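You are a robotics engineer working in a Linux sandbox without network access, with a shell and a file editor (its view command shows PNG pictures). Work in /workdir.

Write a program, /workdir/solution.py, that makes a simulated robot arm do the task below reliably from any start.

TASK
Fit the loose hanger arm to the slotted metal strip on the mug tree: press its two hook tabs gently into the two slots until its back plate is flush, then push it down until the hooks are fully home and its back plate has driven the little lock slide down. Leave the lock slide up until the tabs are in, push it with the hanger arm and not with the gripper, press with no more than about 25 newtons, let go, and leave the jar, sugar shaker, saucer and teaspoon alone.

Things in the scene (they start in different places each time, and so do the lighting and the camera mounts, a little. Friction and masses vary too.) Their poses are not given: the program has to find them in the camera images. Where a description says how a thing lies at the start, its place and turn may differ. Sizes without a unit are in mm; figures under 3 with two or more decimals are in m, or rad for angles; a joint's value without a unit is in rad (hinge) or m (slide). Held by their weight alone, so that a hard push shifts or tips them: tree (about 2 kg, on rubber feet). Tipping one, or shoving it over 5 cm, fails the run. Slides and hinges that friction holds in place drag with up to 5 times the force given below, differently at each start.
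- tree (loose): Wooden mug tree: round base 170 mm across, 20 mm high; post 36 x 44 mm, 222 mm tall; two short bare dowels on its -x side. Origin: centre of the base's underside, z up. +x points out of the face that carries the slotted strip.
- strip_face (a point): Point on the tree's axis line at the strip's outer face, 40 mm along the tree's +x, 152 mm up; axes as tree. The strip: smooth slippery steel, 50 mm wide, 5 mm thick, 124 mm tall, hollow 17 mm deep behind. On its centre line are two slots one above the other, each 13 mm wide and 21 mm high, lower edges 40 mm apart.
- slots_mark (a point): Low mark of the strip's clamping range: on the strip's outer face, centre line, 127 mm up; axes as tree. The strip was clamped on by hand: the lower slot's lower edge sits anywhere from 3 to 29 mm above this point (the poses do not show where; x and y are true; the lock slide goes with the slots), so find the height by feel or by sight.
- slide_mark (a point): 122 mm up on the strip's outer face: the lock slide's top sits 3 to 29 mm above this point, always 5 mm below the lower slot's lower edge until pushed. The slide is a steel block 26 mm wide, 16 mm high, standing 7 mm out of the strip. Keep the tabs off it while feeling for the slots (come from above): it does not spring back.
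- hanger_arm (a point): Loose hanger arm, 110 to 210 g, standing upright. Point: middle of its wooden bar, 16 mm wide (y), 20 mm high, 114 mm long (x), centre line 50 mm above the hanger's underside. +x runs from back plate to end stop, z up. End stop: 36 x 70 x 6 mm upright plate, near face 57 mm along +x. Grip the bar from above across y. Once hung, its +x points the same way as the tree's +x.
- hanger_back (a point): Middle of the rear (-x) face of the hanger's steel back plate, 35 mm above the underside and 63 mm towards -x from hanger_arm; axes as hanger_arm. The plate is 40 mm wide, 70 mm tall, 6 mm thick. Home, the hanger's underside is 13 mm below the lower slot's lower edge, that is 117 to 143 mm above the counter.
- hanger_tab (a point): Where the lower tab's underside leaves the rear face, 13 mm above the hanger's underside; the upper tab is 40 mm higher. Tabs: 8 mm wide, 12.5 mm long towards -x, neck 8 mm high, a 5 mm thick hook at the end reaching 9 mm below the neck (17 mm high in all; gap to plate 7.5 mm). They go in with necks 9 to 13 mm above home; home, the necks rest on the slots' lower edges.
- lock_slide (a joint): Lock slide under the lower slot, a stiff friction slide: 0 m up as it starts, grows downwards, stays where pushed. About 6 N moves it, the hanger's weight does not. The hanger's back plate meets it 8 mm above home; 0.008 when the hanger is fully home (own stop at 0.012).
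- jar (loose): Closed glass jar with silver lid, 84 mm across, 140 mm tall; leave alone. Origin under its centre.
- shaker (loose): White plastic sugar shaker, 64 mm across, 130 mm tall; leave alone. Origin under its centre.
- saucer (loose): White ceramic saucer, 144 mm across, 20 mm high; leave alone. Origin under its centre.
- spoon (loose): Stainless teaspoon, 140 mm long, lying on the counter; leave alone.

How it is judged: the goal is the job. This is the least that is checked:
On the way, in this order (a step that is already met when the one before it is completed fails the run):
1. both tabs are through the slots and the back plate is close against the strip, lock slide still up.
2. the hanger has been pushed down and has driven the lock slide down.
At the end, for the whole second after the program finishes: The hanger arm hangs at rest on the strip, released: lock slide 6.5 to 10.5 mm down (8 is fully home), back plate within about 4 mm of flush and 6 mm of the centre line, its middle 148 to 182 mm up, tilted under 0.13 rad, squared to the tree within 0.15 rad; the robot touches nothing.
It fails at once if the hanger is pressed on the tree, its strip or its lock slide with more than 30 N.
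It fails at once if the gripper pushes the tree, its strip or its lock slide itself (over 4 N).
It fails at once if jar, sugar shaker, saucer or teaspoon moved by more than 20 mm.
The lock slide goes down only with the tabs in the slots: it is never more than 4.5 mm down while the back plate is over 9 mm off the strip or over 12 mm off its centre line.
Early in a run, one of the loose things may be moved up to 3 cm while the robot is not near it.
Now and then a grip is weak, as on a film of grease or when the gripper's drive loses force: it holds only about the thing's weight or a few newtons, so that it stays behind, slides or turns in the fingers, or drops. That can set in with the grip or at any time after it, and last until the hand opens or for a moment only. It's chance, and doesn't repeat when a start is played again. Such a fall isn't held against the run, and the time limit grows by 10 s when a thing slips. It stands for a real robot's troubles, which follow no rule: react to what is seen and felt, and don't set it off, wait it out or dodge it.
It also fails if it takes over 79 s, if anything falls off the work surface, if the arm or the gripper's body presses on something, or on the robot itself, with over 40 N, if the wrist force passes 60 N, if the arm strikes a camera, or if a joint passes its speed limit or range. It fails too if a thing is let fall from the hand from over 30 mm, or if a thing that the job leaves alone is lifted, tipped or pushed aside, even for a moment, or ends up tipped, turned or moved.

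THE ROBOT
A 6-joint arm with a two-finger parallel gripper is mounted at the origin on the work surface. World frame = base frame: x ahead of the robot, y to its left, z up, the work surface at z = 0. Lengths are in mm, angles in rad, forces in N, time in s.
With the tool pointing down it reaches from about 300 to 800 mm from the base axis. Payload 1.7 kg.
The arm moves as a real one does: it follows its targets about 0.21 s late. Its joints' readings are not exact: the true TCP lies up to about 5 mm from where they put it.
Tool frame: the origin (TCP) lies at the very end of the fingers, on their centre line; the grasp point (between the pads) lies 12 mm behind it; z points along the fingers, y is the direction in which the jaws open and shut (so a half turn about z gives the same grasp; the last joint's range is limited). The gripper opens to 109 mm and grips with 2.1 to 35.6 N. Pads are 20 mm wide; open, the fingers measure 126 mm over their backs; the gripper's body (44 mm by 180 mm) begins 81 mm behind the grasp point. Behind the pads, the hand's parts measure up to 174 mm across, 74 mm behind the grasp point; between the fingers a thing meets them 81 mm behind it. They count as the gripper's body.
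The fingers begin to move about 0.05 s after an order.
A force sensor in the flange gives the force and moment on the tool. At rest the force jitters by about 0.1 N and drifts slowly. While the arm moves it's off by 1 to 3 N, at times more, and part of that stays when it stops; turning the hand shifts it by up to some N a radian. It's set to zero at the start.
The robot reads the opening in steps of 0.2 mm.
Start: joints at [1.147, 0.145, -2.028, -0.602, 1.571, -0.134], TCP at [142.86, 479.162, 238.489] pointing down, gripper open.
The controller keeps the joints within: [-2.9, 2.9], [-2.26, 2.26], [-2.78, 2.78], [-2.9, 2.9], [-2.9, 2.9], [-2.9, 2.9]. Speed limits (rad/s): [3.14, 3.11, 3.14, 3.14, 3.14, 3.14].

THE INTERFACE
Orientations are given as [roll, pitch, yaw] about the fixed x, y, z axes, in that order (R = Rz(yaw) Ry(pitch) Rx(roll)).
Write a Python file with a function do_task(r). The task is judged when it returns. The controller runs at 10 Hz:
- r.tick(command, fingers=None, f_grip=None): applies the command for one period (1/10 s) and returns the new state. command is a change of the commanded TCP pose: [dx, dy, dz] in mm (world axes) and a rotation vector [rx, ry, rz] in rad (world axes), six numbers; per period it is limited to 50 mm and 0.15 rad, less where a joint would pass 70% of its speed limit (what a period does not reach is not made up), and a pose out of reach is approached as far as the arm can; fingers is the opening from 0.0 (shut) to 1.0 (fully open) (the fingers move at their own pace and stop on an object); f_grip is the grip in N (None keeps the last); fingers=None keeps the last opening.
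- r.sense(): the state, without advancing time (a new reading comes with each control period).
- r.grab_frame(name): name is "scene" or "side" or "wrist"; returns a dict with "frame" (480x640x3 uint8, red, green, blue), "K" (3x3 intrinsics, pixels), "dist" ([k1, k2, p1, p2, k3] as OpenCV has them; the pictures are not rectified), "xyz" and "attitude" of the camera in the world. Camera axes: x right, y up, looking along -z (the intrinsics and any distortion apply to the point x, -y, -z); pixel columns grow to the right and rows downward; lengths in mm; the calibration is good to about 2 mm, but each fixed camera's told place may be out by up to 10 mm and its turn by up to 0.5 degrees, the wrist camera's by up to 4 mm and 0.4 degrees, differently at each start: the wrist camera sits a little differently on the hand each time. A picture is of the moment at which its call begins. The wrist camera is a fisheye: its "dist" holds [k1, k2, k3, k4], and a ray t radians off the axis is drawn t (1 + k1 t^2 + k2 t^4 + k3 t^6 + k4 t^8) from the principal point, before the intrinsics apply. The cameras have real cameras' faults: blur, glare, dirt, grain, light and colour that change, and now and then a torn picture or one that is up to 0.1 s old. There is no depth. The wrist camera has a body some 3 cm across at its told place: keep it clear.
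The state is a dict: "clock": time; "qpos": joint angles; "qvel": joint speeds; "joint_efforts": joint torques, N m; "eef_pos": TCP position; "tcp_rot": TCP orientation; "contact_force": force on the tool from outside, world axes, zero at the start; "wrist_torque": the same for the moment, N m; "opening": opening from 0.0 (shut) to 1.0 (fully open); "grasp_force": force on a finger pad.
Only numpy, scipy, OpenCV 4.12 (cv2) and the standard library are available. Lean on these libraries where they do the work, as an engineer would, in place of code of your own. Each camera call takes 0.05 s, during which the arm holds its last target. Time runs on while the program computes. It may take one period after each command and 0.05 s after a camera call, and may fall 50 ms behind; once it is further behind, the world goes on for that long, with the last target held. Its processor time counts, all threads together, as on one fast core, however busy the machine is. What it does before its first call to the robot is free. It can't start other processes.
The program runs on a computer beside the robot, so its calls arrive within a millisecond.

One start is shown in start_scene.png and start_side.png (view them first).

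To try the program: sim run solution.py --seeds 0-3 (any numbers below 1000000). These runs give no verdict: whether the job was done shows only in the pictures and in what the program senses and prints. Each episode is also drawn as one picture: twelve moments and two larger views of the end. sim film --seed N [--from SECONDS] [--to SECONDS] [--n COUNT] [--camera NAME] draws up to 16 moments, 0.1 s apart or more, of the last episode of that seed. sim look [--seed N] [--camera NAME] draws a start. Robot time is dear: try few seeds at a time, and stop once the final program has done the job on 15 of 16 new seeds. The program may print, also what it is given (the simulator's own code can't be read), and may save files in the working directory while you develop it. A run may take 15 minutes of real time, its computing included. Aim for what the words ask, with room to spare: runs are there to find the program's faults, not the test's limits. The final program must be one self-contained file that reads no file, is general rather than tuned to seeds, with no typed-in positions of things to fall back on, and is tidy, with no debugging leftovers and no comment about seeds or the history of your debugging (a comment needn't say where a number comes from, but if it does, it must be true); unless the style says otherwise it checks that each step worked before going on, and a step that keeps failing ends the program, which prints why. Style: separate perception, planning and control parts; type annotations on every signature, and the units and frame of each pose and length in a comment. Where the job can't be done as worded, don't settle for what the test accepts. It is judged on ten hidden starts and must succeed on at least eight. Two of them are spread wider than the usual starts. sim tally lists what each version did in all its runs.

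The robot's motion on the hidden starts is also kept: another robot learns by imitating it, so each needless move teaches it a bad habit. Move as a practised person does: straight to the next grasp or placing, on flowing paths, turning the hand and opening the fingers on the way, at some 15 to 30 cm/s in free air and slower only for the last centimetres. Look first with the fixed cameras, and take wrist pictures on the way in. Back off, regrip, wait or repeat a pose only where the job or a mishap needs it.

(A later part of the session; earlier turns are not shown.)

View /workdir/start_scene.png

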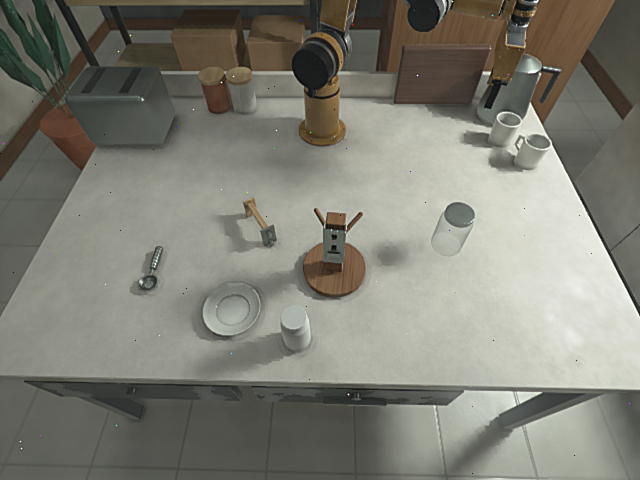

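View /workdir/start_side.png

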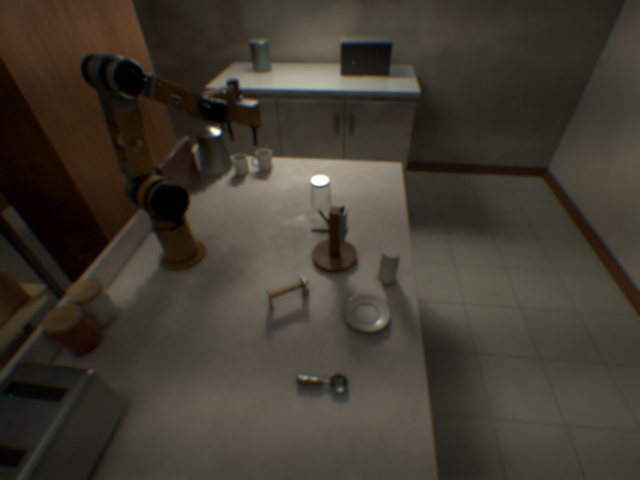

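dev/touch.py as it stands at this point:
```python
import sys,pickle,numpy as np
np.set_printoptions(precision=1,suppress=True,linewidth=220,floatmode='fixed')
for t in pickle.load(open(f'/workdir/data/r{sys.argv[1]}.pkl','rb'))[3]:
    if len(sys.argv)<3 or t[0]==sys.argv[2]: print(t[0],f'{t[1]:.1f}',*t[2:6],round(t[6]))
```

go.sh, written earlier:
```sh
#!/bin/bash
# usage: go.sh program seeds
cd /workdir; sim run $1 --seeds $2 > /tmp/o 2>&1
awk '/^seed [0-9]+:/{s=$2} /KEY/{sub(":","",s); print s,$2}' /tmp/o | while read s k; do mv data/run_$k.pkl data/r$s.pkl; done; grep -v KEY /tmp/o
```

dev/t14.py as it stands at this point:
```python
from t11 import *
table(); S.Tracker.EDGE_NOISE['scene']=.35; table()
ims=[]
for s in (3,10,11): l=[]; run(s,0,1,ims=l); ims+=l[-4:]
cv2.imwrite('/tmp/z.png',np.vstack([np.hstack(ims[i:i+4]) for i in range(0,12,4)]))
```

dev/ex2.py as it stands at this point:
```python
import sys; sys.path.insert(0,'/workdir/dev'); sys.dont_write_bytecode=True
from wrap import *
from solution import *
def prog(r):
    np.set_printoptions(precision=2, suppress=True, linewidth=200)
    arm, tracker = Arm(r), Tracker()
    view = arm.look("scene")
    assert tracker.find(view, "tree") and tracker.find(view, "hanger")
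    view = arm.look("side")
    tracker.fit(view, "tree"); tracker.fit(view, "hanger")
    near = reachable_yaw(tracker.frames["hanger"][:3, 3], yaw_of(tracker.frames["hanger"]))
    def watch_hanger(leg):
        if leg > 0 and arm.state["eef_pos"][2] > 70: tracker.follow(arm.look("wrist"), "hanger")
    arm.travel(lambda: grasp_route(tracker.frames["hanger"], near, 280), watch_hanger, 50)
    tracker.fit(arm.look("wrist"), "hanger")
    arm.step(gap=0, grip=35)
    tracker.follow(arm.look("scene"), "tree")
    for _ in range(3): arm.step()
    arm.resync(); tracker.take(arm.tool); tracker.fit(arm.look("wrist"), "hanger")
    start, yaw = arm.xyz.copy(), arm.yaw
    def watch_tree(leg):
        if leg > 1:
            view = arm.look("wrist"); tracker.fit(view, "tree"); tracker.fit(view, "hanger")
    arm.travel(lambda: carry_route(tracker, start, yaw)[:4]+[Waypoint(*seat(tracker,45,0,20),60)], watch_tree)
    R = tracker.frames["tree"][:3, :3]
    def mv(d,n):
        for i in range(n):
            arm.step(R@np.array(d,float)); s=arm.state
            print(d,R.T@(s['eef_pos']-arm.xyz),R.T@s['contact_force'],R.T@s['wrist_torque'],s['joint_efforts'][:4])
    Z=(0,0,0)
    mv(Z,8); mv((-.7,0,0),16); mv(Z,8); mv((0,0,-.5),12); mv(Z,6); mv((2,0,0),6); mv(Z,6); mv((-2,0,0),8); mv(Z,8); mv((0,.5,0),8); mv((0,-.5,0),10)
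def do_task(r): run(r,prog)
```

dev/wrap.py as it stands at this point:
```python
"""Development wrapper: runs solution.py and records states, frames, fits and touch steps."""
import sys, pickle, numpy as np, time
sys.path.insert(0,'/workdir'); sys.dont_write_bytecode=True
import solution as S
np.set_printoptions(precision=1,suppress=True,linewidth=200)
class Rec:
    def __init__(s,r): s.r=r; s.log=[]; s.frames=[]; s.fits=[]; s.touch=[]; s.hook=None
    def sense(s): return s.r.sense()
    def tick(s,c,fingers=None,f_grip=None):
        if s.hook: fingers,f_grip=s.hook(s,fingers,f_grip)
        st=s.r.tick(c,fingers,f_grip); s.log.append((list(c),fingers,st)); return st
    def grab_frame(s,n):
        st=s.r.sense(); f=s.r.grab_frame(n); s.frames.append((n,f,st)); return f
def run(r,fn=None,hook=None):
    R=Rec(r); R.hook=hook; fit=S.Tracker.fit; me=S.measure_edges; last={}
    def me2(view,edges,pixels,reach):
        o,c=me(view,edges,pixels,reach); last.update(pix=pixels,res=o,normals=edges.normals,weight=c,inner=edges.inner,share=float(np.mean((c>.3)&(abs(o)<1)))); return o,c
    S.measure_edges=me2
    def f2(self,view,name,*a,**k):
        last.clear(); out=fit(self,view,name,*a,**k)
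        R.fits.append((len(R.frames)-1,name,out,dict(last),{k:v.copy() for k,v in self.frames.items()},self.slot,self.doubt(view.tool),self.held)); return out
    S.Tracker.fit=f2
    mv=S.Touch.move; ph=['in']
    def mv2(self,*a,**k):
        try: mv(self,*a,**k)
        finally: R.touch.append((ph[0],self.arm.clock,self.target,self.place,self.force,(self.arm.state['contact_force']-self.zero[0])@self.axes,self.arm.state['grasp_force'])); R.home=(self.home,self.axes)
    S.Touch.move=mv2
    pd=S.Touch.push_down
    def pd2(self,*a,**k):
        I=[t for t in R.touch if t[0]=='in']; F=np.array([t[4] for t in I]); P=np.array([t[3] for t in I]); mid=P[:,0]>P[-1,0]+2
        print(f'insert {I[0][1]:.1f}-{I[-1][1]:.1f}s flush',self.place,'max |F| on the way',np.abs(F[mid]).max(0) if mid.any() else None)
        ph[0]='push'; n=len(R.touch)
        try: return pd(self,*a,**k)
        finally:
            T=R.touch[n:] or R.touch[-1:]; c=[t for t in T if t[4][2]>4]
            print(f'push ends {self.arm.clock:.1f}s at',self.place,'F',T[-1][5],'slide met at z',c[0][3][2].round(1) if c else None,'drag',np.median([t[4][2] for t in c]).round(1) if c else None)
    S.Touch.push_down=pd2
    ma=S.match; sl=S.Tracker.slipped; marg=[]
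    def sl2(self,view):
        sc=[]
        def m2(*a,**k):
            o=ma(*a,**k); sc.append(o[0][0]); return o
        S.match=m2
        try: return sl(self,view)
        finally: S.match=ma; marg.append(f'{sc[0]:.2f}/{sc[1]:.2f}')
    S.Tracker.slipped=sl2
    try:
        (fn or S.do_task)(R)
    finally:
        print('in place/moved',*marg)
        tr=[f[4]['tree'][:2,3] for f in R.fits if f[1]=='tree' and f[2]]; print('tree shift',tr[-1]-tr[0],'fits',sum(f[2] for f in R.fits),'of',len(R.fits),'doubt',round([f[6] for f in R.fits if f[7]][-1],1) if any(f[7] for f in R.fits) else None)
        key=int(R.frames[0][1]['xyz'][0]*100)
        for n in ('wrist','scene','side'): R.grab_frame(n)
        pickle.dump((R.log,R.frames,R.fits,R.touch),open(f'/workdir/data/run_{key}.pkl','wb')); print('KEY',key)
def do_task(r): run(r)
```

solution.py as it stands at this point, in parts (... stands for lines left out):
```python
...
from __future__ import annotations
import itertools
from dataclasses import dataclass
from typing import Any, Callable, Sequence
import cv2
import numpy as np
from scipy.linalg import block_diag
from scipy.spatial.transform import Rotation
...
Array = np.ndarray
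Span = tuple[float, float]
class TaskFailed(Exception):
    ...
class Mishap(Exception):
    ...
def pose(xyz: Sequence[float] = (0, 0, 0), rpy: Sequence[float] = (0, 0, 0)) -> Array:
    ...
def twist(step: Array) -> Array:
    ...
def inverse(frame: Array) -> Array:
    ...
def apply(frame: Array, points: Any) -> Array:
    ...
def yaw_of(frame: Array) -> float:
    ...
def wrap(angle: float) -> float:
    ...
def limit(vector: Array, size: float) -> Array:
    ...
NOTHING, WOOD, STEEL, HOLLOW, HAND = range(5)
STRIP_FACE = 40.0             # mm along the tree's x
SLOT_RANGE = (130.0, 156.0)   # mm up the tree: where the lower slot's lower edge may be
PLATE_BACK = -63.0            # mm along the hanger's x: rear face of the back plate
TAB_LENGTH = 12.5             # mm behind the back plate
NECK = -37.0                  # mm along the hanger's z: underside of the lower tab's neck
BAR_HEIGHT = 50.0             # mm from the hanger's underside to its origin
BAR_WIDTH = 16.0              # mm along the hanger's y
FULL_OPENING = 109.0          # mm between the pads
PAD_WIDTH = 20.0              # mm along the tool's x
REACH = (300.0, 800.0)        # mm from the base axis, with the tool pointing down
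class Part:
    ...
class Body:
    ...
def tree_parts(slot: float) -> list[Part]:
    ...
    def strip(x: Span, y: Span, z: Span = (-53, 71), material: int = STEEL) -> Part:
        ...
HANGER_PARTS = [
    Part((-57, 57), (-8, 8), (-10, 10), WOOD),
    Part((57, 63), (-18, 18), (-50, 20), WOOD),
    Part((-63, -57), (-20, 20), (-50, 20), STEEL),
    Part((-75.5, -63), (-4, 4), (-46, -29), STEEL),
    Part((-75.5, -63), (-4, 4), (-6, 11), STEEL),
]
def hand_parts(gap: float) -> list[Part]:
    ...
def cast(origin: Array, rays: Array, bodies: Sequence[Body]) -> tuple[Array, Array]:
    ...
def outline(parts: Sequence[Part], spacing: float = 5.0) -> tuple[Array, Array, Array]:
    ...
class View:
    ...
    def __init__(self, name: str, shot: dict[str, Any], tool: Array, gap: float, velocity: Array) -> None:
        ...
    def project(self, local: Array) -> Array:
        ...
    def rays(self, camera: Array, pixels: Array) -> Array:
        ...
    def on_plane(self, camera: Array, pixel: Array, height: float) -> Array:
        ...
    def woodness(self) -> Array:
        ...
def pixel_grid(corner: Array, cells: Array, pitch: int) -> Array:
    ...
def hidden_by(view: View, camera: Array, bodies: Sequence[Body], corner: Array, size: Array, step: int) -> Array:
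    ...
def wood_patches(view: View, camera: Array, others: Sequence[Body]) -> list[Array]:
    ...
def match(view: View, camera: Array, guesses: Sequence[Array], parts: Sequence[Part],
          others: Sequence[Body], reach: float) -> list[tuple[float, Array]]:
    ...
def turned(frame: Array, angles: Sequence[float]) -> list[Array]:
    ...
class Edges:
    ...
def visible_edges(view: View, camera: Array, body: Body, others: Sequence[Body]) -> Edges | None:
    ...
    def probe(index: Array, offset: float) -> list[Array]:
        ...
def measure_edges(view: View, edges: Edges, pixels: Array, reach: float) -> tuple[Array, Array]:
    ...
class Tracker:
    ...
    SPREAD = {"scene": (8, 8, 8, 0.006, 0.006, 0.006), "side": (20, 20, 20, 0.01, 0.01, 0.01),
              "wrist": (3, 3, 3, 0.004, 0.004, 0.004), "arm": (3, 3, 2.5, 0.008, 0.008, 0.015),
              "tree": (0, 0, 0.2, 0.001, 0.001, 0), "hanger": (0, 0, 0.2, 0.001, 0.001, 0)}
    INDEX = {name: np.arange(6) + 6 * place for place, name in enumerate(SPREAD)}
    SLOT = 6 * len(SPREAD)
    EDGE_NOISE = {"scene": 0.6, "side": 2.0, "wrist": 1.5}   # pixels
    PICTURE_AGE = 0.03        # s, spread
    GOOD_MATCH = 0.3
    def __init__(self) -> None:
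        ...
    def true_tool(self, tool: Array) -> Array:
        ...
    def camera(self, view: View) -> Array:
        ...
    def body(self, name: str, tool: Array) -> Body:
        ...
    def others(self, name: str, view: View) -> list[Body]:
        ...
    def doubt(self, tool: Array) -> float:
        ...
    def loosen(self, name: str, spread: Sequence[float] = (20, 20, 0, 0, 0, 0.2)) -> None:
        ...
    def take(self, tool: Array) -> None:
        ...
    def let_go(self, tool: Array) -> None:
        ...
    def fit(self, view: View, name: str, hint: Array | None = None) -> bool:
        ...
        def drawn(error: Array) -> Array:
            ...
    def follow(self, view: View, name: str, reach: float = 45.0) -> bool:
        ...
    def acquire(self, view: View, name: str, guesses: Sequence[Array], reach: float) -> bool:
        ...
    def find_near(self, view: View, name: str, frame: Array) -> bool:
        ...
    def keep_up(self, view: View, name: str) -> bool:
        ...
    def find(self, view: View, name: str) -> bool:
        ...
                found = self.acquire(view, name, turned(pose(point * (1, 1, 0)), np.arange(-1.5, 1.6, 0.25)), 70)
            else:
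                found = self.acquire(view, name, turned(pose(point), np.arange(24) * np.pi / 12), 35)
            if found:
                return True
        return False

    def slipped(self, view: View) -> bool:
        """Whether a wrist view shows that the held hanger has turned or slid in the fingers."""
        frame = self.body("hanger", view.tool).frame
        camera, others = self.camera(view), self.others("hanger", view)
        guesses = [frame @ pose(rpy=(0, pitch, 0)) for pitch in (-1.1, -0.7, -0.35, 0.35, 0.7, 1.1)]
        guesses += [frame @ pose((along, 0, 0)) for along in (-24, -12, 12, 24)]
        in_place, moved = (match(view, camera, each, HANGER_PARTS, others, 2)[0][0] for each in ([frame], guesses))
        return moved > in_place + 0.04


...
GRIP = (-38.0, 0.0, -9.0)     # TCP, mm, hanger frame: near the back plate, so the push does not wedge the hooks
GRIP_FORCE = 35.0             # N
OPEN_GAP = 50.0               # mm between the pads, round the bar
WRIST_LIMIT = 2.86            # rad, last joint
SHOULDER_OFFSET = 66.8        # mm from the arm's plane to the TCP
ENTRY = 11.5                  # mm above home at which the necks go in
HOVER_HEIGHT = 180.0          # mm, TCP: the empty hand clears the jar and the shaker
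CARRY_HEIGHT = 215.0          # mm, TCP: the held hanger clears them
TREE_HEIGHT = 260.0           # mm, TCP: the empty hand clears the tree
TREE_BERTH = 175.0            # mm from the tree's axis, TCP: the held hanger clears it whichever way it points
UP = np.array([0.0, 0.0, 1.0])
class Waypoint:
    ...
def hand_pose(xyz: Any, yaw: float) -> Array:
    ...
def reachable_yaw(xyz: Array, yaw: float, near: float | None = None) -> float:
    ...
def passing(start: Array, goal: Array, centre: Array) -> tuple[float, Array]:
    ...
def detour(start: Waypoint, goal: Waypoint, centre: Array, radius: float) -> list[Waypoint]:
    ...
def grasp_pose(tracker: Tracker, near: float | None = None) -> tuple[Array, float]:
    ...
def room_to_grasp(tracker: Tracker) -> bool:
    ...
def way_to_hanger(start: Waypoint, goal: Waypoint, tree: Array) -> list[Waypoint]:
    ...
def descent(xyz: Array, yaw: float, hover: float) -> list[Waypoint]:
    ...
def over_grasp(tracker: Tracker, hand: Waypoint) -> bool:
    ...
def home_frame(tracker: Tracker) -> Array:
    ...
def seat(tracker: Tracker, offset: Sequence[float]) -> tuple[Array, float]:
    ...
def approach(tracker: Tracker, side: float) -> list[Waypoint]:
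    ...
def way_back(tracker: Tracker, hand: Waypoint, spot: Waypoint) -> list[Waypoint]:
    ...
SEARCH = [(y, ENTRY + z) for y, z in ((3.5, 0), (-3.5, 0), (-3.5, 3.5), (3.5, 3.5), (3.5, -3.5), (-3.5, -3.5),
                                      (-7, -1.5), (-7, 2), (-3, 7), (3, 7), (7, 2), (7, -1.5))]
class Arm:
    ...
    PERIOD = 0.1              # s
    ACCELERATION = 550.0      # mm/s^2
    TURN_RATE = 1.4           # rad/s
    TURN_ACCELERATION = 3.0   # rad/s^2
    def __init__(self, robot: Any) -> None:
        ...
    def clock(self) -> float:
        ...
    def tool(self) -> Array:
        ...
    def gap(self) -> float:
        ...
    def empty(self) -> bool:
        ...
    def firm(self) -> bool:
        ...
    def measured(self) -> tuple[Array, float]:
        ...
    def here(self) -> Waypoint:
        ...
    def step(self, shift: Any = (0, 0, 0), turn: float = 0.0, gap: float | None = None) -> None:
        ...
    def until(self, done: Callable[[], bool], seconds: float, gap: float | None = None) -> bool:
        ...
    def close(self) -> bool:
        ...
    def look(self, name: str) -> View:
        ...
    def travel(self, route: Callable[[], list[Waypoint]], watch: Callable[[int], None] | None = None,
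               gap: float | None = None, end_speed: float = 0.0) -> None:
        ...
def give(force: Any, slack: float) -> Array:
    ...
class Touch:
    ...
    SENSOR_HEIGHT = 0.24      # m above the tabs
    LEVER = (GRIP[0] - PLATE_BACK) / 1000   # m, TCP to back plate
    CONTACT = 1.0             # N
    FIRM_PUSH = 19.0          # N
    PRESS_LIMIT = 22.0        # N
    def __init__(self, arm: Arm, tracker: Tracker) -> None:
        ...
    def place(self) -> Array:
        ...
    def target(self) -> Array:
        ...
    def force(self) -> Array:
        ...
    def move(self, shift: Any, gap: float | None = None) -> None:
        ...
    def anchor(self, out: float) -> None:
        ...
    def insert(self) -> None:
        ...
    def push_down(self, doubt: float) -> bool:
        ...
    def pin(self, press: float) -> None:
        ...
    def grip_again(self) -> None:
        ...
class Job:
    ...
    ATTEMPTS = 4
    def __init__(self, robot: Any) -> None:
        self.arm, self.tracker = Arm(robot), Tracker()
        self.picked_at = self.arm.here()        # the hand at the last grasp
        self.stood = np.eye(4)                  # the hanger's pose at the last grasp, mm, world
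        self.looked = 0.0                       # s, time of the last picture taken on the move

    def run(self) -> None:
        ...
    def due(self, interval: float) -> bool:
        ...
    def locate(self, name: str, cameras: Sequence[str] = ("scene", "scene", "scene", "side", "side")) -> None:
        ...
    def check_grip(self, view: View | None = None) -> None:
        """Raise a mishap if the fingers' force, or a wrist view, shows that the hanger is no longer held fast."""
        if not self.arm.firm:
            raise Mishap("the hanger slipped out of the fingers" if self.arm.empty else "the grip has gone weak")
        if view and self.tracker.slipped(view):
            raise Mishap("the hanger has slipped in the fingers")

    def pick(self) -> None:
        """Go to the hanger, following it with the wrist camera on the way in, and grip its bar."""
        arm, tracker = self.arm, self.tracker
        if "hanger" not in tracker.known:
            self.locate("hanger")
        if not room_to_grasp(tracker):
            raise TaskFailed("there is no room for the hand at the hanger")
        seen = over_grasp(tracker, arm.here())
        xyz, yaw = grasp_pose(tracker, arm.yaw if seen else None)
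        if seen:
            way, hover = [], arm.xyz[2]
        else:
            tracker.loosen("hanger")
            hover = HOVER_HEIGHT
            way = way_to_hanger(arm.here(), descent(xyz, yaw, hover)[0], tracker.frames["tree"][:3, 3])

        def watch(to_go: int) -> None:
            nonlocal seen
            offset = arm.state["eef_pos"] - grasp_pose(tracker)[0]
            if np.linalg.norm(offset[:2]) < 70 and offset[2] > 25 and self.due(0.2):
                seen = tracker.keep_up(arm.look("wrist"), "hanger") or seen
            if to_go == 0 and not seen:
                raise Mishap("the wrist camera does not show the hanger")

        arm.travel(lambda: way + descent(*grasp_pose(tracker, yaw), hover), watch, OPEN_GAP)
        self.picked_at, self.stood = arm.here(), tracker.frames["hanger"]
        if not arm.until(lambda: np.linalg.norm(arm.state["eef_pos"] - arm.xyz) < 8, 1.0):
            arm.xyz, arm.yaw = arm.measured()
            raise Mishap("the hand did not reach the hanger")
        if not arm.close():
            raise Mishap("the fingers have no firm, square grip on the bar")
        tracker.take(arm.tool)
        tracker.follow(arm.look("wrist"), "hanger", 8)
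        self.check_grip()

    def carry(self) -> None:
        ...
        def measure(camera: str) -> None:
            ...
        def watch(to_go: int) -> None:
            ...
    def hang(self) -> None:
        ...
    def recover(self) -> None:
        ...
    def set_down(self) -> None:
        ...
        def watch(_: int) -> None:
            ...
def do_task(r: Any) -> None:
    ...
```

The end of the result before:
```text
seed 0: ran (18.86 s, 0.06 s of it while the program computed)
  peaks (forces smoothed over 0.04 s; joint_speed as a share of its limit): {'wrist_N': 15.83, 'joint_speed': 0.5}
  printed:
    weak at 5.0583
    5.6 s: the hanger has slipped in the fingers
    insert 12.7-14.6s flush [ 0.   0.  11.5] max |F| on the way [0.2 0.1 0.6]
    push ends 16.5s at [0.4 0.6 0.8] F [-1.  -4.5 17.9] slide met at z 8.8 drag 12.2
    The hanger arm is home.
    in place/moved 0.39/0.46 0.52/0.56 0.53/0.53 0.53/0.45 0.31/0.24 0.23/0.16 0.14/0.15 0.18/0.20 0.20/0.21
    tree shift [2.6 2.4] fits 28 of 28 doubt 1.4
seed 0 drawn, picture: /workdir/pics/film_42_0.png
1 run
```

```bash
cd /workdir/dev; python3 - <<'E'
import pickle,numpy as np,cv2
ims=[]
for s in (0,3):
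    log,fr,fits,touch=pickle.load(open(f'/workdir/data/r{s}.pkl','rb'))
    for i,(n,f,st) in enumerate(fr):
        if n=='wrist' and 15<st['opening']*109<17:
            im=cv2.resize(f['frame'][130:310,250:390,::-1],None,fx=1.7,fy=1.7); cv2.putText(im,f"{s}:{i} {st['clock']:.1f}",(3,15),0,.5,(0,0,255)); ims.append(im)
c=6
while len(ims)%c: ims.append(ims[0]*0)
cv2.imwrite('/tmp/z.png',np.vstack([np.hstack(ims[i:i+c]) for i in range(0,len(ims),c)]))
E
```

View /tmp/z.png

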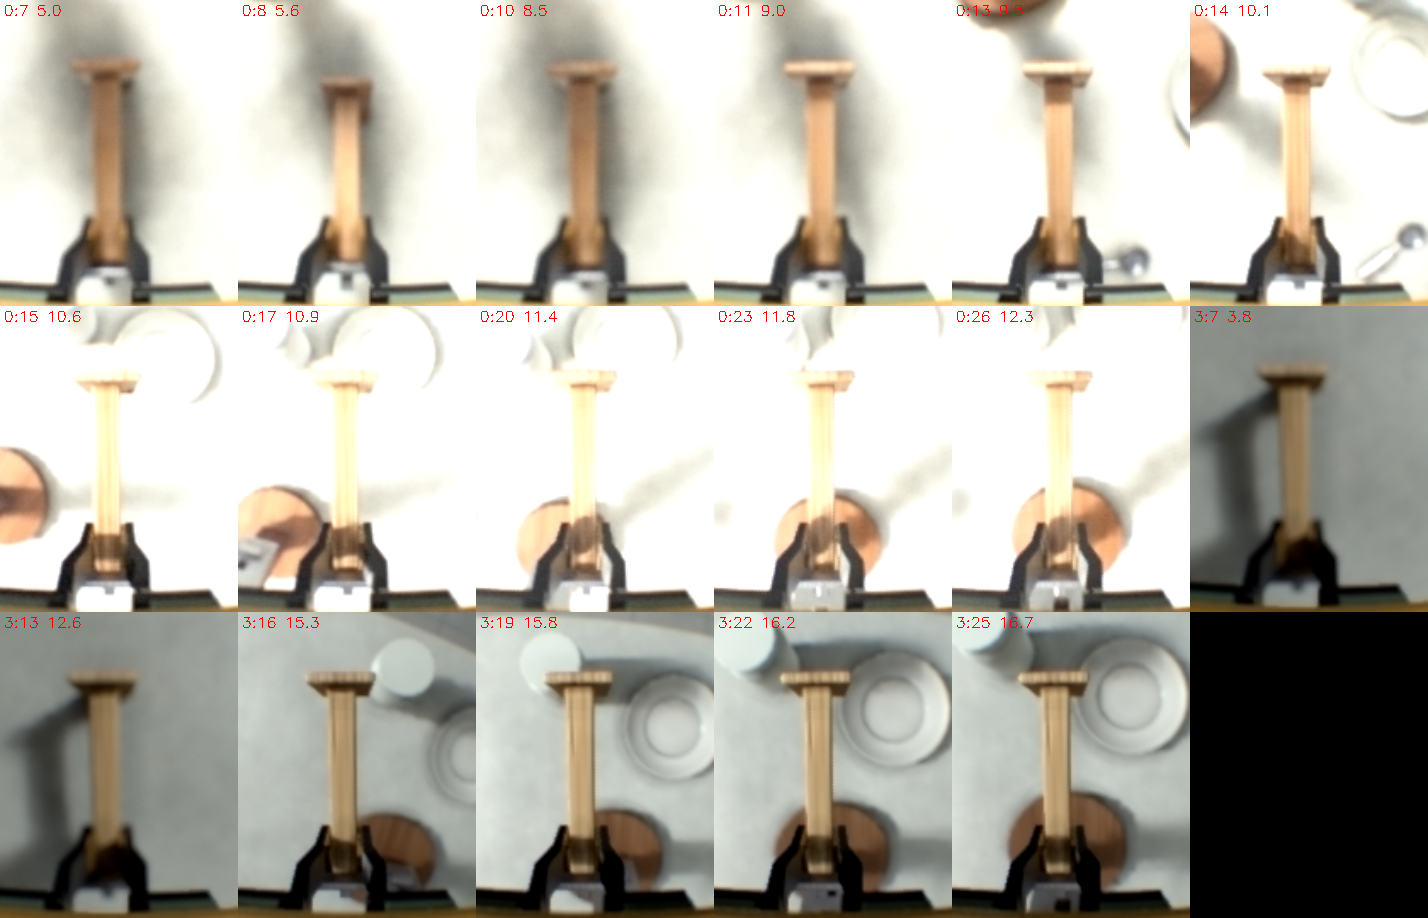

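```bash
cd /workdir/dev; cat > slip.py <<'E'
import sys,pickle,numpy as np,cv2,itertools
sys.path.insert(0,'/workdir'); sys.dont_write_bytecode=True; import solution as S
for s in sys.argv[1:]:
    log,fr,fits,touch=pickle.load(open(f'/workdir/data/r{s}.pkl','rb')); o=[]
    for i,(n,f,st) in enumerate(fr):
        if n!='wrist' or not 15<st['opening']*109<17: continue
        F=[x for x in fits if x[0]<i or (x[0]==i and not any(y[7] and y[0]<i for y in fits))][-1]
        if not F[7]: continue
        tr=S.Tracker(); tr.frames=F[4]; tr.slot=F[5]; tr.held=True; tr.known={'tree','hanger'}
        v=S.View(n,f,S.pose(st['eef_pos'],st['tcp_rot']),16,np.zeros(3)); fm=tr.body('hanger',v.tool).frame; cam=tr.camera(v)
        def warm(xs,ys,z):
            px=v.project(S.apply(S.inverse(cam)@fm,list(itertools.product(xs,ys,[z])))).astype(np.float32)
            return cv2.remap(v.warm,px[None],None,1).mean()
        bar=warm(np.linspace(20,45,6),(-3,0,3),10)
        tip=warm((58,60),np.linspace(-12,12,7),20); wing=warm((57,59),(-15,-13,13,15),20)
        o.append(f'{i}:{bar:.0f} {tip/bar:.2f} {wing/bar:.2f} |')
    print(s,*o)
E
python3 slip.py 0 2 3 9 10 11
```

```text
0 7:69 0.89 0.73 | 8:73 0.14 0.17 | 11:97 0.68 0.62 | 13:97 0.54 0.55 | 14:90 0.52 0.59 | 15:54 0.49 0.57 | 17:49 0.52 0.49 | 20:51 0.69 0.64 | 23:58 0.74 0.69 | 26:62 0.70 0.64 |
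2 7:61 0.54 0.47 | 15:73 0.65 0.54 | 18:74 0.74 0.63 | 21:75 0.77 0.65 | 24:74 0.77 0.63 |
3 7:60 0.71 0.60 | 16:69 0.68 0.60 | 19:75 0.75 0.62 | 22:74 0.81 0.68 | 25:73 0.82 0.67 |
9 7:60 0.82 0.66 | 10:58 0.59 0.50 | 13:57 0.60 0.52 | 16:55 0.62 0.55 | 19:56 0.61 0.53 |
10 7:65 0.70 0.52 | 10:78 0.79 0.59 | 13:80 0.82 0.58 | 16:78 0.82 0.56 | 19:77 0.82 0.55 |
11 7:65 0.81 0.66 | 16:81 0.88 0.74 | 19:81 0.82 0.69 | 22:81 0.81 0.69 | 25:82 0.80 0.67 |
```

```bash
cd /workdir; python3 - <<'E'
s=open('solution.py').read()
def rep(a,b):
    global s
    assert s.count(a)==1,(s.count(a),a)
    s=s.replace(a,b)
a=s.index('    def slipped(self'); b=s.index('\n\n# =====',a)
s=s[:a]+'''    def end_stop_sign(self, view: View) -> float:
        """Colour where a wrist view should show the held hanger's end stop: 1 is the bar's, 0 the counter's."""
        to_camera = inverse(self.camera(view)) @ self.body("hanger", view.tool).frame

        def warmth(*stops: Sequence[float]) -> float:
            pixels = view.project(apply(to_camera, list(itertools.product(*stops))))
            return float(cv2.remap(view.warm, pixels[None].astype(np.float32), None, cv2.INTER_LINEAR).mean())

        return warmth((58, 60), range(-12, 13, 4), (20,)) / max(warmth(range(20, 46, 5), (-3, 0, 3), (10,)), 10.0)
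'''+s[b:]
rep('''        if view and self.tracker.slipped(view):
            raise Mishap("the hanger has slipped in the fingers")
''','''        if view and self.sags(view) and self.sags(self.arm.look("wrist")):
            raise Mishap("the hanger has turned in the fingers")

    def sags(self, view: View) -> bool:
        """Whether the end stop has left the place in the wrist view that it had at the grasp."""
        return self.tracker.end_stop_sign(view) < min(0.3, self.sign_at_grasp - 0.3)
''')
rep('''        tracker.follow(arm.look("wrist"), "hanger", 8)
        self.check_grip()
''','''        view = arm.look("wrist")
        tracker.follow(view, "hanger", 8)
        self.sign_at_grasp = tracker.end_stop_sign(view)
        self.check_grip()
''')
rep('''        self.looked = 0.0                       #''','''        self.sign_at_grasp = 0.0                # how well the end stop showed in the wrist view then
        self.looked = 0.0                       #''')
open('solution.py','w').write(s)
s=open('dev/wrap.py').read()
a=s.index("    ma=S.match;"); b=s.index("    try:\n        (fn or")
s=s[:a]+"""    es=S.Tracker.end_stop_sign; marg=[]
    def es2(self,view):
        o=es(self,view); marg.append(f'{o:.2f}'); return o
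    S.Tracker.end_stop_sign=es2
"""+s[b:].replace("in place/moved","end stop")
open('dev/wrap.py','w').write(s)
E
cat > dev/h_off.py <<'E'
"""Injects an error into the estimated slot position."""
import sys; sys.path.insert(0,'/workdir/dev'); sys.dont_write_bytecode=True
import wrap, json
from wrap import S
off=json.load(open('/workdir/dev/off.json')); hf=S.home_frame
S.home_frame=lambda t: hf(t)@S.pose(off)
def do_task(r): print('offset',off); wrap.run(r)
E
echo "[0,4.5,0]" > dev/off.json; dev/go.sh dev/h_off.py 12; python3 dev/touch.py 12 in | awk 'NR%2==0'; echo "[0,0,-4.5]" > dev/off.json; dev/go.sh dev/h_off.py 13; python3 dev/touch.py 13 | awk 'NR%2==0'
```

```text
seed 12: ran (21.7 s, 0.05 s of it while the program computed)
  peaks (forces smoothed over 0.04 s; joint_speed as a share of its limit): {'wrist_N': 15.33, 'joint_speed': 0.47}
  printed:
    offset [0, 4.5, 0]
    insert 9.2-16.4s flush [ 0.   0.  11.5] max |F| on the way [7.3 1.1 4.3]
    push ends 19.3s at [ 1.9 -0.6 -2.2] F [-2.   3.1 16.8] slide met at z 6.4 drag 11.8
    The hanger arm is home.
    end stop 0.83 0.51 0.52 0.87 0.76 0.78 0.60 0.63 0.56 0.71
    tree shift [2.1 0.7] fits 25 of 25 doubt 1.4
seed 12 drawn, picture: /workdir/pics/film_43_12.png
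1 run
in 9.3 [18.3 -0.2 10.7] [22.3  0.5 12.9] [-0.0 -0.1 -0.6] [-0.4  0.4 -0.6] 35
in 9.5 [15.1 -0.4 10.2] [18.6  0.3 11.6] [0.1 0.0 0.1] [-0.2  0.2  0.1] 35
in 9.7 [12.7 -0.5 10.2] [15.3  0.1 11.1] [-0.0 -0.1 -0.8] [-0.1  0.0 -0.8] 35
in 9.9 [11.1 -0.5 10.2] [13.0 -0.1 11.2] [-0.0 -0.1 -0.5] [-0.5 -0.3 -0.5] 35
in 10.1 [ 9.5 -0.5 10.2] [11.9 -0.0 11.6] [ 4.4 -0.3 -2.3] [ 5.1  0.1 -2.3] 35
in 10.3 [10.3  0.7 10.2] [11.0  0.0 12.2] [ 5.7 -0.4 -2.5] [ 6.7  0.1 -2.5] 35
in 10.5 [11.2  1.8  9.9] [11.0  0.0 12.2] [ 5.8 -0.4 -2.2] [ 6.7  0.1 -2.2] 35
in 10.7 [12.2  3.0  9.7] [11.0  0.0 12.2] [ 5.8 -0.4 -2.1] [ 6.7  0.2 -2.1] 35
in 10.9 [13.2  4.2  9.4] [11.4  0.0 12.8] [ 5.1 -0.3 -2.7] [ 5.6 -0.2 -2.7] 35
in 11.1 [13.6  5.2  8.9] [12.8  1.3 13.7] [ 0.0 -0.1 -0.7] [-1.0 -0.2 -0.7] 35
in 11.3 [12.0  2.9 11.8] [13.0  3.7 11.3] [-0.0  0.1 -0.8] [-1.1 -0.2 -0.8] 35
in 11.5 [10.4  2.9 11.8] [12.7  3.8 11.1] [ 0.1  0.1 -0.1] [-0.7 -0.3 -0.1] 35
in 11.7 [ 8.8  2.9 11.8] [11.5  4.1 11.8] [ 6.3 -1.1 -1.7] [ 6.1 -0.8 -1.7] 35
in 11.9 [10.0  1.7 11.5] [ 9.9  4.5 12.2] [ 7.0  0.4 -2.1] [ 7.0  0.6 -2.1] 35
in 12.1 [11.4  0.5 11.4] [ 9.9  4.5 12.2] [ 7.0  0.4 -2.0] [ 6.9  0.3 -2.0] 35
in 12.3 [12.7 -0.6 11.3] [11.0  4.2 13.9] [ 2.2  0.1 -1.1] [ 2.3  1.0 -1.1] 35
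in 12.5 [11.8  1.4 13.1] [12.2  1.5 13.4] [ 0.1 -0.2 -0.4] [-0.6  0.5 -0.4] 35
in 12.7 [10.2  1.4 13.1] [11.9  1.1 12.6] [ 0.1 -0.2 -0.7] [-1.1  0.5 -0.7] 35
in 12.9 [ 8.6  1.4 13.1] [11.0  1.3 12.2] [ 3.8 -0.5  0.1] [2.9 0.3 0.1] 35
in 13.1 [ 9.5  0.2 12.8] [ 9.3  1.8 13.1] [ 7.1  0.2 -2.2] [ 6.4  0.9 -2.2] 35
in 13.3 [10.9 -1.0 12.5] [ 9.2  1.8 13.1] [ 7.3  0.2 -2.2] [ 6.7  0.9 -2.2] 35
in 13.5 [12.3 -2.1 12.1] [10.0  1.0 14.2] [ 5.7  0.5 -2.2] [ 5.4  0.4 -2.2] 35
in 13.7 [11.2 -1.0 13.7] [11.7 -1.0 14.3] [ 0.2 -0.2 -0.4] [-1.3 -0.4 -0.4] 35
in 13.9 [ 9.6 -1.0 13.7] [11.7 -1.2 13.7] [ 0.2 -0.1 -0.1] [-1.2  0.2 -0.1] 35
in 14.1 [ 8.0 -1.0 13.7] [10.1 -0.8 12.6] [ 6.2 -0.9  0.4] [ 6.4 -0.1  0.4] 35
in 14.3 [ 9.2 -2.0 13.1] [ 8.8 -0.5 13.7] [ 7.0 -0.7 -1.9] [ 6.7 -0.5 -1.9] 35
in 14.5 [10.6 -3.0 12.4] [ 8.8 -0.6 13.7] [ 7.1 -0.3 -1.9] [ 6.7 -0.0 -1.9] 35
in 14.7 [11.9 -4.0 11.7] [ 9.4 -1.2 14.2] [ 5.4  0.5 -4.3] [ 5.1  1.3 -4.3] 35
in 14.9 [10.7 -2.8 12.5] [10.9 -2.9 13.3] [ 0.2 -0.2 -0.3] [-1.1  0.1 -0.3] 35
in 15.1 [ 9.1 -2.8 12.5] [11.2 -3.1 13.1] [ 0.1 -0.1 -0.4] [-0.7  0.1 -0.4] 35
in 15.3 [ 7.5 -2.8 12.5] [ 8.7 -2.5 10.2] [-0.0  0.0 -1.1] [-0.5 -0.0 -1.1] 35
in 15.5 [ 5.9 -2.8 12.5] [ 7.6 -2.3 12.4] [-0.0 -0.2 -0.6] [-0.8  1.1 -0.6] 35
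in 15.7 [ 4.3 -2.8 12.5] [ 6.1 -2.0 13.1] [ 0.1 -0.1 -0.5] [-0.6  0.1 -0.5] 35
in 15.9 [ 1.1 -2.8 12.5] [ 4.2 -2.2 13.1] [ 0.0 -0.2 -0.8] [-0.7  0.3 -0.8] 35
in 16.1 [-2.1 -2.8 12.5] [ 1.2 -2.4 13.3] [ 0.1 -0.0 -0.4] [-0.5 -0.1 -0.4] 35
in 16.3 [-3.7 -2.8 12.5] [-1.6 -2.4 13.4] [ 0.9 -0.2 -0.4] [ 0.9 -0.0 -0.4] 35
seed 13: ran (28.21 s, 0.06 s of it while the program computed)
  peaks (forces smoothed over 0.04 s; joint_speed as a share of its limit): {'wrist_N': 15.46, 'joint_speed': 0.24}
  printed:
    offset [0, 0, -4.5]
    insert 8.2-23.7s flush [ 0.   0.  11.5] max |F| on the way [7.2 2.1 2.9]
    push ends 25.8s at [ 1.3 -0.6  0.6] F [-1.6  1.4 16.8] slide met at z 9.1 drag 11.9
    The hanger arm is home.
    end stop 0.66 0.67 0.66 0.67 0.72 0.70 0.71 0.71 0.71
    tree shift [ 16.2 -21. ] fits 26 of 26 doubt 1.5
seed 13 drawn, picture: /workdir/pics/film_44_13.png
1 run
in 8.3 [18.3 -0.3 10.8] [21.8  0.5 12.7] [ 0.1 -0.0  0.0] [0.8 0.7 0.0] 35
in 8.5 [15.1 -0.5 10.4] [18.5  0.1 11.6] [ 0.1 -0.0 -0.2] [ 0.6  0.4 -0.2] 35
in 8.7 [12.7 -0.6 10.3] [15.3 -0.1 11.3] [ 0.1 -0.0  0.2] [ 0.4 -0.3  0.2] 35
in 8.9 [11.1 -0.6 10.3] [13.0 -0.1 11.3] [0.1 0.0 0.3] [0.0 0.1 0.3] 35
in 9.1 [10.4  0.0 10.3] [12.2 -0.1 12.0] [ 5.4 -0.1 -1.5] [ 6.6 -0.2 -1.5] 35
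in 9.3 [11.3  1.2 10.1] [11.8 -0.0 12.3] [ 6.2 -0.3 -1.9] [ 7.4 -0.4 -1.9] 35
in 9.5 [12.4  2.4  9.9] [11.8 -0.0 12.3] [ 6.1 -0.3 -2.1] [ 7.5 -0.3 -2.1] 35
in 9.7 [13.5  3.5  9.6] [11.8  0.0 12.3] [ 6.2 -0.7 -1.4] [ 7.8 -0.9 -1.4] 35
in 9.9 [14.7  4.7  9.3] [12.2  1.2 12.5] [ 5.1 -0.6 -1.2] [ 6.7 -0.6 -1.2] 35
in 10.1 [13.5  3.2 11.3] [13.5  3.0 12.1] [0.1 0.0 0.2] [ 0.3 -0.3  0.2] 35
in 10.3 [11.9  3.2 11.3] [13.7  3.6 11.5] [ 0.1 -0.0 -0.3] [-0.3 -0.1 -0.3] 35
in 10.5 [10.3  3.2 11.3] [13.5  3.7 11.4] [ 0.1 -0.0 -0.2] [-0.2 -0.1 -0.2] 35
in 10.7 [ 8.7  3.2 11.3] [11.7  4.3 12.2] [ 6.5 -0.5 -1.6] [ 7.8 -0.3 -1.6] 35
in 10.9 [ 9.9  2.3 10.4] [10.4  4.9 12.2] [ 6.1  0.7 -1.7] [ 7.8  1.2 -1.7] 35
in 11.1 [11.0  1.2  9.9] [10.4  5.0 12.2] [ 6.3  0.8 -1.4] [ 7.6  1.1 -1.4] 35
in 11.3 [12.2  0.1  9.4] [10.4  5.0 12.2] [ 6.3  1.0 -0.9] [ 7.5  1.7 -0.9] 35
in 11.5 [12.9 -0.9  8.9] [11.1  3.5 11.3] [ 0.5  0.1 -0.1] [ 0.2  0.5 -0.1] 35
in 11.7 [11.3  1.7 10.4] [11.6  1.5  9.9] [ 0.1 -0.0 -0.2] [-0.1  0.0 -0.2] 35
in 11.9 [ 9.7  1.7 10.4] [11.7  1.5  9.9] [ 0.1 -0.0 -0.2] [ 0.3  0.1 -0.2] 35
in 12.1 [ 8.1  1.7 10.4] [10.8  1.8 10.6] [ 4.5 -0.1 -1.6] [ 5.5 -0.0 -1.6] 35
in 12.3 [ 9.0  2.9 10.6] [10.0  2.1 12.1] [ 6.3 -0.2 -1.5] [ 6.9  0.1 -1.5] 35
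in 12.5 [10.1  4.0 10.1] [10.0  2.1 12.2] [ 6.4 -0.4 -1.7] [ 7.4 -0.1 -1.7] 35
in 12.7 [11.3  5.0  9.6] [10.0  2.2 12.2] [ 6.6 -0.7 -1.5] [ 7.6 -0.4 -1.5] 35
in 12.9 [12.6  6.0  8.9] [10.4  3.3 12.3] [ 6.0 -0.9 -0.9] [ 7.2 -1.2 -0.9] 35
in 13.1 [13.2  5.6  8.3] [11.1  4.5 11.4] [ 0.1 -0.0  0.6] [ 0.0 -0.7  0.6] 35
in 13.3 [11.6  4.9 10.2] [12.4  5.2 10.1] [0.2 0.0 0.6] [0.4 0.1 0.6] 35
in 13.5 [10.0  4.9 10.2] [12.6  5.1 10.3] [0.1 0.0 0.1] [ 0.4 -0.4  0.1] 35
in 13.7 [ 8.4  4.9 10.2] [11.8  5.4 10.8] [0.1 0.0 0.4] [ 0.3 -0.1  0.4] 35
in 13.9 [ 8.1  4.3 10.2] [ 9.8  6.1 11.7] [ 7.0 -0.6 -0.9] [ 7.9 -0.6 -0.9] 35
in 14.1 [ 9.4  3.1 10.2] [ 9.5  6.2 11.9] [ 7.1 -0.8 -1.4] [ 8.1 -0.8 -1.4] 35
in 14.3 [10.8  1.9 10.1] [ 9.5  6.2 11.9] [ 7.1 -0.7 -1.6] [ 7.8 -1.2 -1.6] 35
in 14.5 [12.0  0.7 10.0] [10.9  5.3 13.5] [ 1.3  0.3 -0.7] [ 1.9  0.6 -0.7] 35
in 14.7 [11.0  2.6 11.6] [11.2  2.7 11.6] [ 0.1 -0.1 -0.5] [ 0.4 -0.0 -0.5] 35
in 14.9 [ 9.4  2.6 11.6] [11.1  2.3 11.1] [ 1.2 -0.1  0.2] [ 1.2 -0.0  0.2] 35
in 15.1 [ 9.0  1.4 11.7] [11.1  2.3 11.7] [ 0.5 -0.0 -0.3] [ 0.8 -0.2 -0.3] 35
in 15.3 [ 8.5  1.3 11.6] [10.1  2.4 12.9] [ 6.6  0.0 -1.4] [ 7.6  0.2 -1.4] 35
in 15.5 [ 9.8  0.2 11.3] [ 9.8  2.2 13.1] [ 6.9  0.7 -1.6] [ 7.7  1.1 -1.6] 35
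in 15.7 [11.1 -1.0 11.0] [ 9.8  1.9 13.2] [ 7.2  1.7 -0.9] [ 8.3  2.1 -0.9] 35
in 15.9 [12.4 -2.1 10.6] [10.5  0.5 14.1] [-0.4  0.6  2.8] [-0.2  1.5  2.8] 35
in 16.1 [10.8 -0.6 12.7] [11.1 -0.7 12.4] [1.1 0.0 0.1] [1.3 0.2 0.1] 35
in 16.3 [10.4 -1.7 12.3] [11.1 -0.6 12.4] [ 1.6  0.1 -0.2] [ 1.8  0.2 -0.2] 35
in 16.5 [10.2 -2.9 11.9] [11.0 -0.9 12.4] [2.3 0.5 0.0] [2.4 1.1 0.0] 35
in 16.7 [10.3 -4.0 11.5] [10.8 -1.9 12.5] [ 4.9  2.1 -0.0] [ 6.1  2.8 -0.0] 35
in 16.9 [11.2 -4.9 10.8] [10.7 -2.8 12.5] [6.6 1.6 0.5] [8.3 2.2 0.5] 35
in 17.1 [12.5 -5.5  9.7] [10.8 -3.5 12.8] [ 5.6  0.9 -1.3] [ 6.7  1.5 -1.3] 35
in 17.3 [13.0 -5.2  8.6] [11.3 -4.6 11.3] [1.3 0.1 0.1] [1.8 0.7 0.1] 35
in 17.5 [12.6 -4.3  9.2] [11.6 -4.8  9.0] [-0.2  0.3  1.9] [-0.1  0.7  1.9] 35
in 17.7 [11.0 -4.6  9.1] [12.1 -5.1  9.5] [ 0.1 -0.0  0.2] [0.4 0.0 0.2] 35
in 17.9 [ 9.4 -4.6  9.1] [12.2 -5.1  9.4] [ 0.2 -0.1  0.5] [-0.5 -0.2  0.5] 35
in 18.1 [ 7.8 -4.6  9.4] [10.7 -4.5  9.7] [ 6.0 -0.9 -1.0] [ 7.6 -0.8 -1.0] 35
in 18.3 [ 8.9 -4.0 10.4] [ 9.8 -4.1 10.7] [ 6.5 -0.6 -1.8] [ 7.3 -0.6 -1.8] 35
in 18.5 [10.1 -3.3 11.4] [ 9.9 -4.1 10.9] [ 6.4 -0.4 -1.8] [ 7.4 -0.6 -1.8] 35
in 18.7 [11.3 -3.1 12.5] [10.2 -4.2 11.2] [ 5.8  0.1 -2.2] [ 7.1  0.1 -2.2] 35
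in 18.9 [12.2 -2.9 13.7] [11.0 -4.4 12.5] [ 4.2  0.3 -1.5] [ 5.3  0.2 -1.5] 35
in 19.1 [12.5 -2.5 14.8] [11.3 -3.6 13.1] [ 0.4 -0.0 -0.5] [ 0.6 -0.1 -0.5] 35
in 19.3 [10.9 -3.1 13.8] [11.9 -2.6 13.9] [ 0.1  0.0 -0.2] [ 0.4 -0.2 -0.2] 35
in 19.5 [ 9.3 -3.1 13.8] [12.1 -2.7 15.9] [ 0.1 -0.0 -0.6] [ 0.1  0.2 -0.6] 35
in 19.7 [ 7.7 -3.1 13.8] [10.6 -2.1 16.0] [ 6.0 -1.1 -0.5] [ 7.2 -1.4 -0.5] 35
in 19.9 [ 8.9 -4.1 13.0] [ 9.9 -1.9 16.4] [ 6.8 -1.3 -0.3] [ 7.9 -1.5 -0.3] 35
in 20.1 [10.1 -5.0 12.3] [10.0 -1.9 16.4] [ 6.7 -1.2 -0.6] [ 8.0 -1.4 -0.6] 35
in 20.3 [11.4 -5.9 11.5] [10.0 -1.9 16.4] [ 7.0 -1.1  0.4] [ 8.1 -1.3  0.4] 35
in 20.5 [12.6 -6.8 10.7] [11.0 -2.2 15.3] [3.2 0.1 0.9] [4.7 0.1 0.9] 35
in 20.7 [11.9 -4.8 12.5] [11.4 -4.6 12.0] [ 0.1 -0.1 -0.0] [ 0.7 -0.6 -0.0] 35
in 20.9 [10.3 -4.8 12.5] [11.6 -5.0 11.7] [ 0.1 -0.0  0.0] [ 0.2 -0.1  0.0] 35
in 21.1 [ 8.7 -4.8 12.5] [11.5 -5.0 12.4] [ 0.2 -0.0  0.3] [0.7 0.0 0.3] 35
in 21.3 [ 8.3 -4.4 13.0] [10.4 -4.5 14.2] [ 5.8 -0.3 -1.5] [ 7.4  0.0 -1.5] 35
in 21.5 [ 9.3 -3.4 13.6] [10.1 -4.4 14.9] [ 5.9 -0.2 -1.7] [ 7.4  0.0 -1.7] 35
in 21.7 [10.3 -2.2 13.7] [10.1 -4.4 14.9] [ 6.0 -0.2 -1.5] [ 7.3 -0.2 -1.5] 35
in 21.9 [11.4 -1.0 13.7] [10.2 -4.2 14.9] [ 6.1 -0.9 -1.1] [ 7.6 -0.9 -1.1] 35
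in 22.1 [12.4  0.2 13.7] [11.2 -3.1 15.8] [ 1.8 -0.3 -0.5] [ 2.9 -0.6 -0.5] 35
in 22.3 [11.4 -0.9 14.9] [11.8 -0.7 16.1] [0.1 0.1 0.0] [ 0.4 -0.1  0.0] 35
in 22.5 [ 9.8 -0.9 14.9] [11.6 -0.1 16.0] [0.1 0.0 0.3] [ 0.2 -0.2  0.3] 35
in 22.7 [ 8.2 -0.9 14.9] [11.6 -0.1 15.9] [ 0.2 -0.0  0.2] [ 0.6 -0.2  0.2] 35
in 22.9 [ 6.6 -0.9 14.9] [ 8.7  0.9 14.2] [ 0.1  0.0 -0.2] [ 0.8 -0.2 -0.2] 35
in 23.1 [ 3.4 -0.9 14.9] [ 5.8  0.8 14.6] [ 0.1 -0.0 -0.6] [ 1.1  0.3 -0.6] 35
in 23.3 [ 0.2 -0.9 14.9] [ 3.3 -0.1 15.4] [ 0.1 -0.0 -0.6] [ 0.4  0.0 -0.6] 35
in 23.5 [-1.4 -0.9 14.9] [ 0.6 -0.4 15.7] [ 0.1 -0.0  0.0] [0.5 0.3 0.0] 35
in 23.7 [-3.0 -0.9 14.9] [-1.1 -0.4 15.8] [ 1.7  0.1 -0.7] [ 2.6 -0.3 -0.7] 35
push 23.9 [-1.5 -0.5  7.7] [-0.2 -0.0 12.0] [ 4.6  0.3 -0.4] [ 5.9  0.2 -0.4] 35
push 24.1 [-1.5 -0.5  5.7] [-0.1 -0.1 11.9] [3.7 0.2 0.5] [5.1 0.1 0.5] 35
push 24.3 [-1.5 -0.5  3.7] [-0.1 -0.1 11.1] [ 4.0 -0.1  0.8] [5.6 0.3 0.8] 35
push 24.5 [-1.5 -0.5  1.7] [ 0.0 -0.1  9.1] [3.2 0.4 4.3] [ 4.7 -0.0  4.3] 35
push 24.7 [-1.1 -0.4 -0.3] [ 0.6 -0.3  8.1] [-1.9  2.0 11.5] [-1.9  1.8 11.5] 35
push 24.9 [-1.3 -0.2 -2.3] [ 0.6 -0.4  6.0] [-2.0  2.0 11.6] [-2.3  1.8 11.6] 35
push 25.1 [-1.4 -0.0 -4.3] [ 0.6 -0.3  4.0] [-1.7  1.8 11.8] [-1.7  1.9 11.8] 35
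push 25.3 [-1.5  0.1 -5.5] [ 0.5 -0.3  2.3] [-1.3  1.7 12.1] [-1.2  1.5 12.1] 35
push 25.5 [-1.5  0.2 -6.7] [ 0.5 -0.3  1.0] [-1.2  1.7 12.7] [-1.2  1.2 12.7] 35
push 25.7 [-1.6  0.3 -7.9] [ 1.1 -0.5  0.8] [-1.8  1.7 15.7] [-1.7  1.5 15.7] 35
push 25.9 [-1.7  0.3  0.6] [ 0.5 -0.4 -1.1] [0.3 0.0 0.9] [-0.4  0.0  0.9] 0
```

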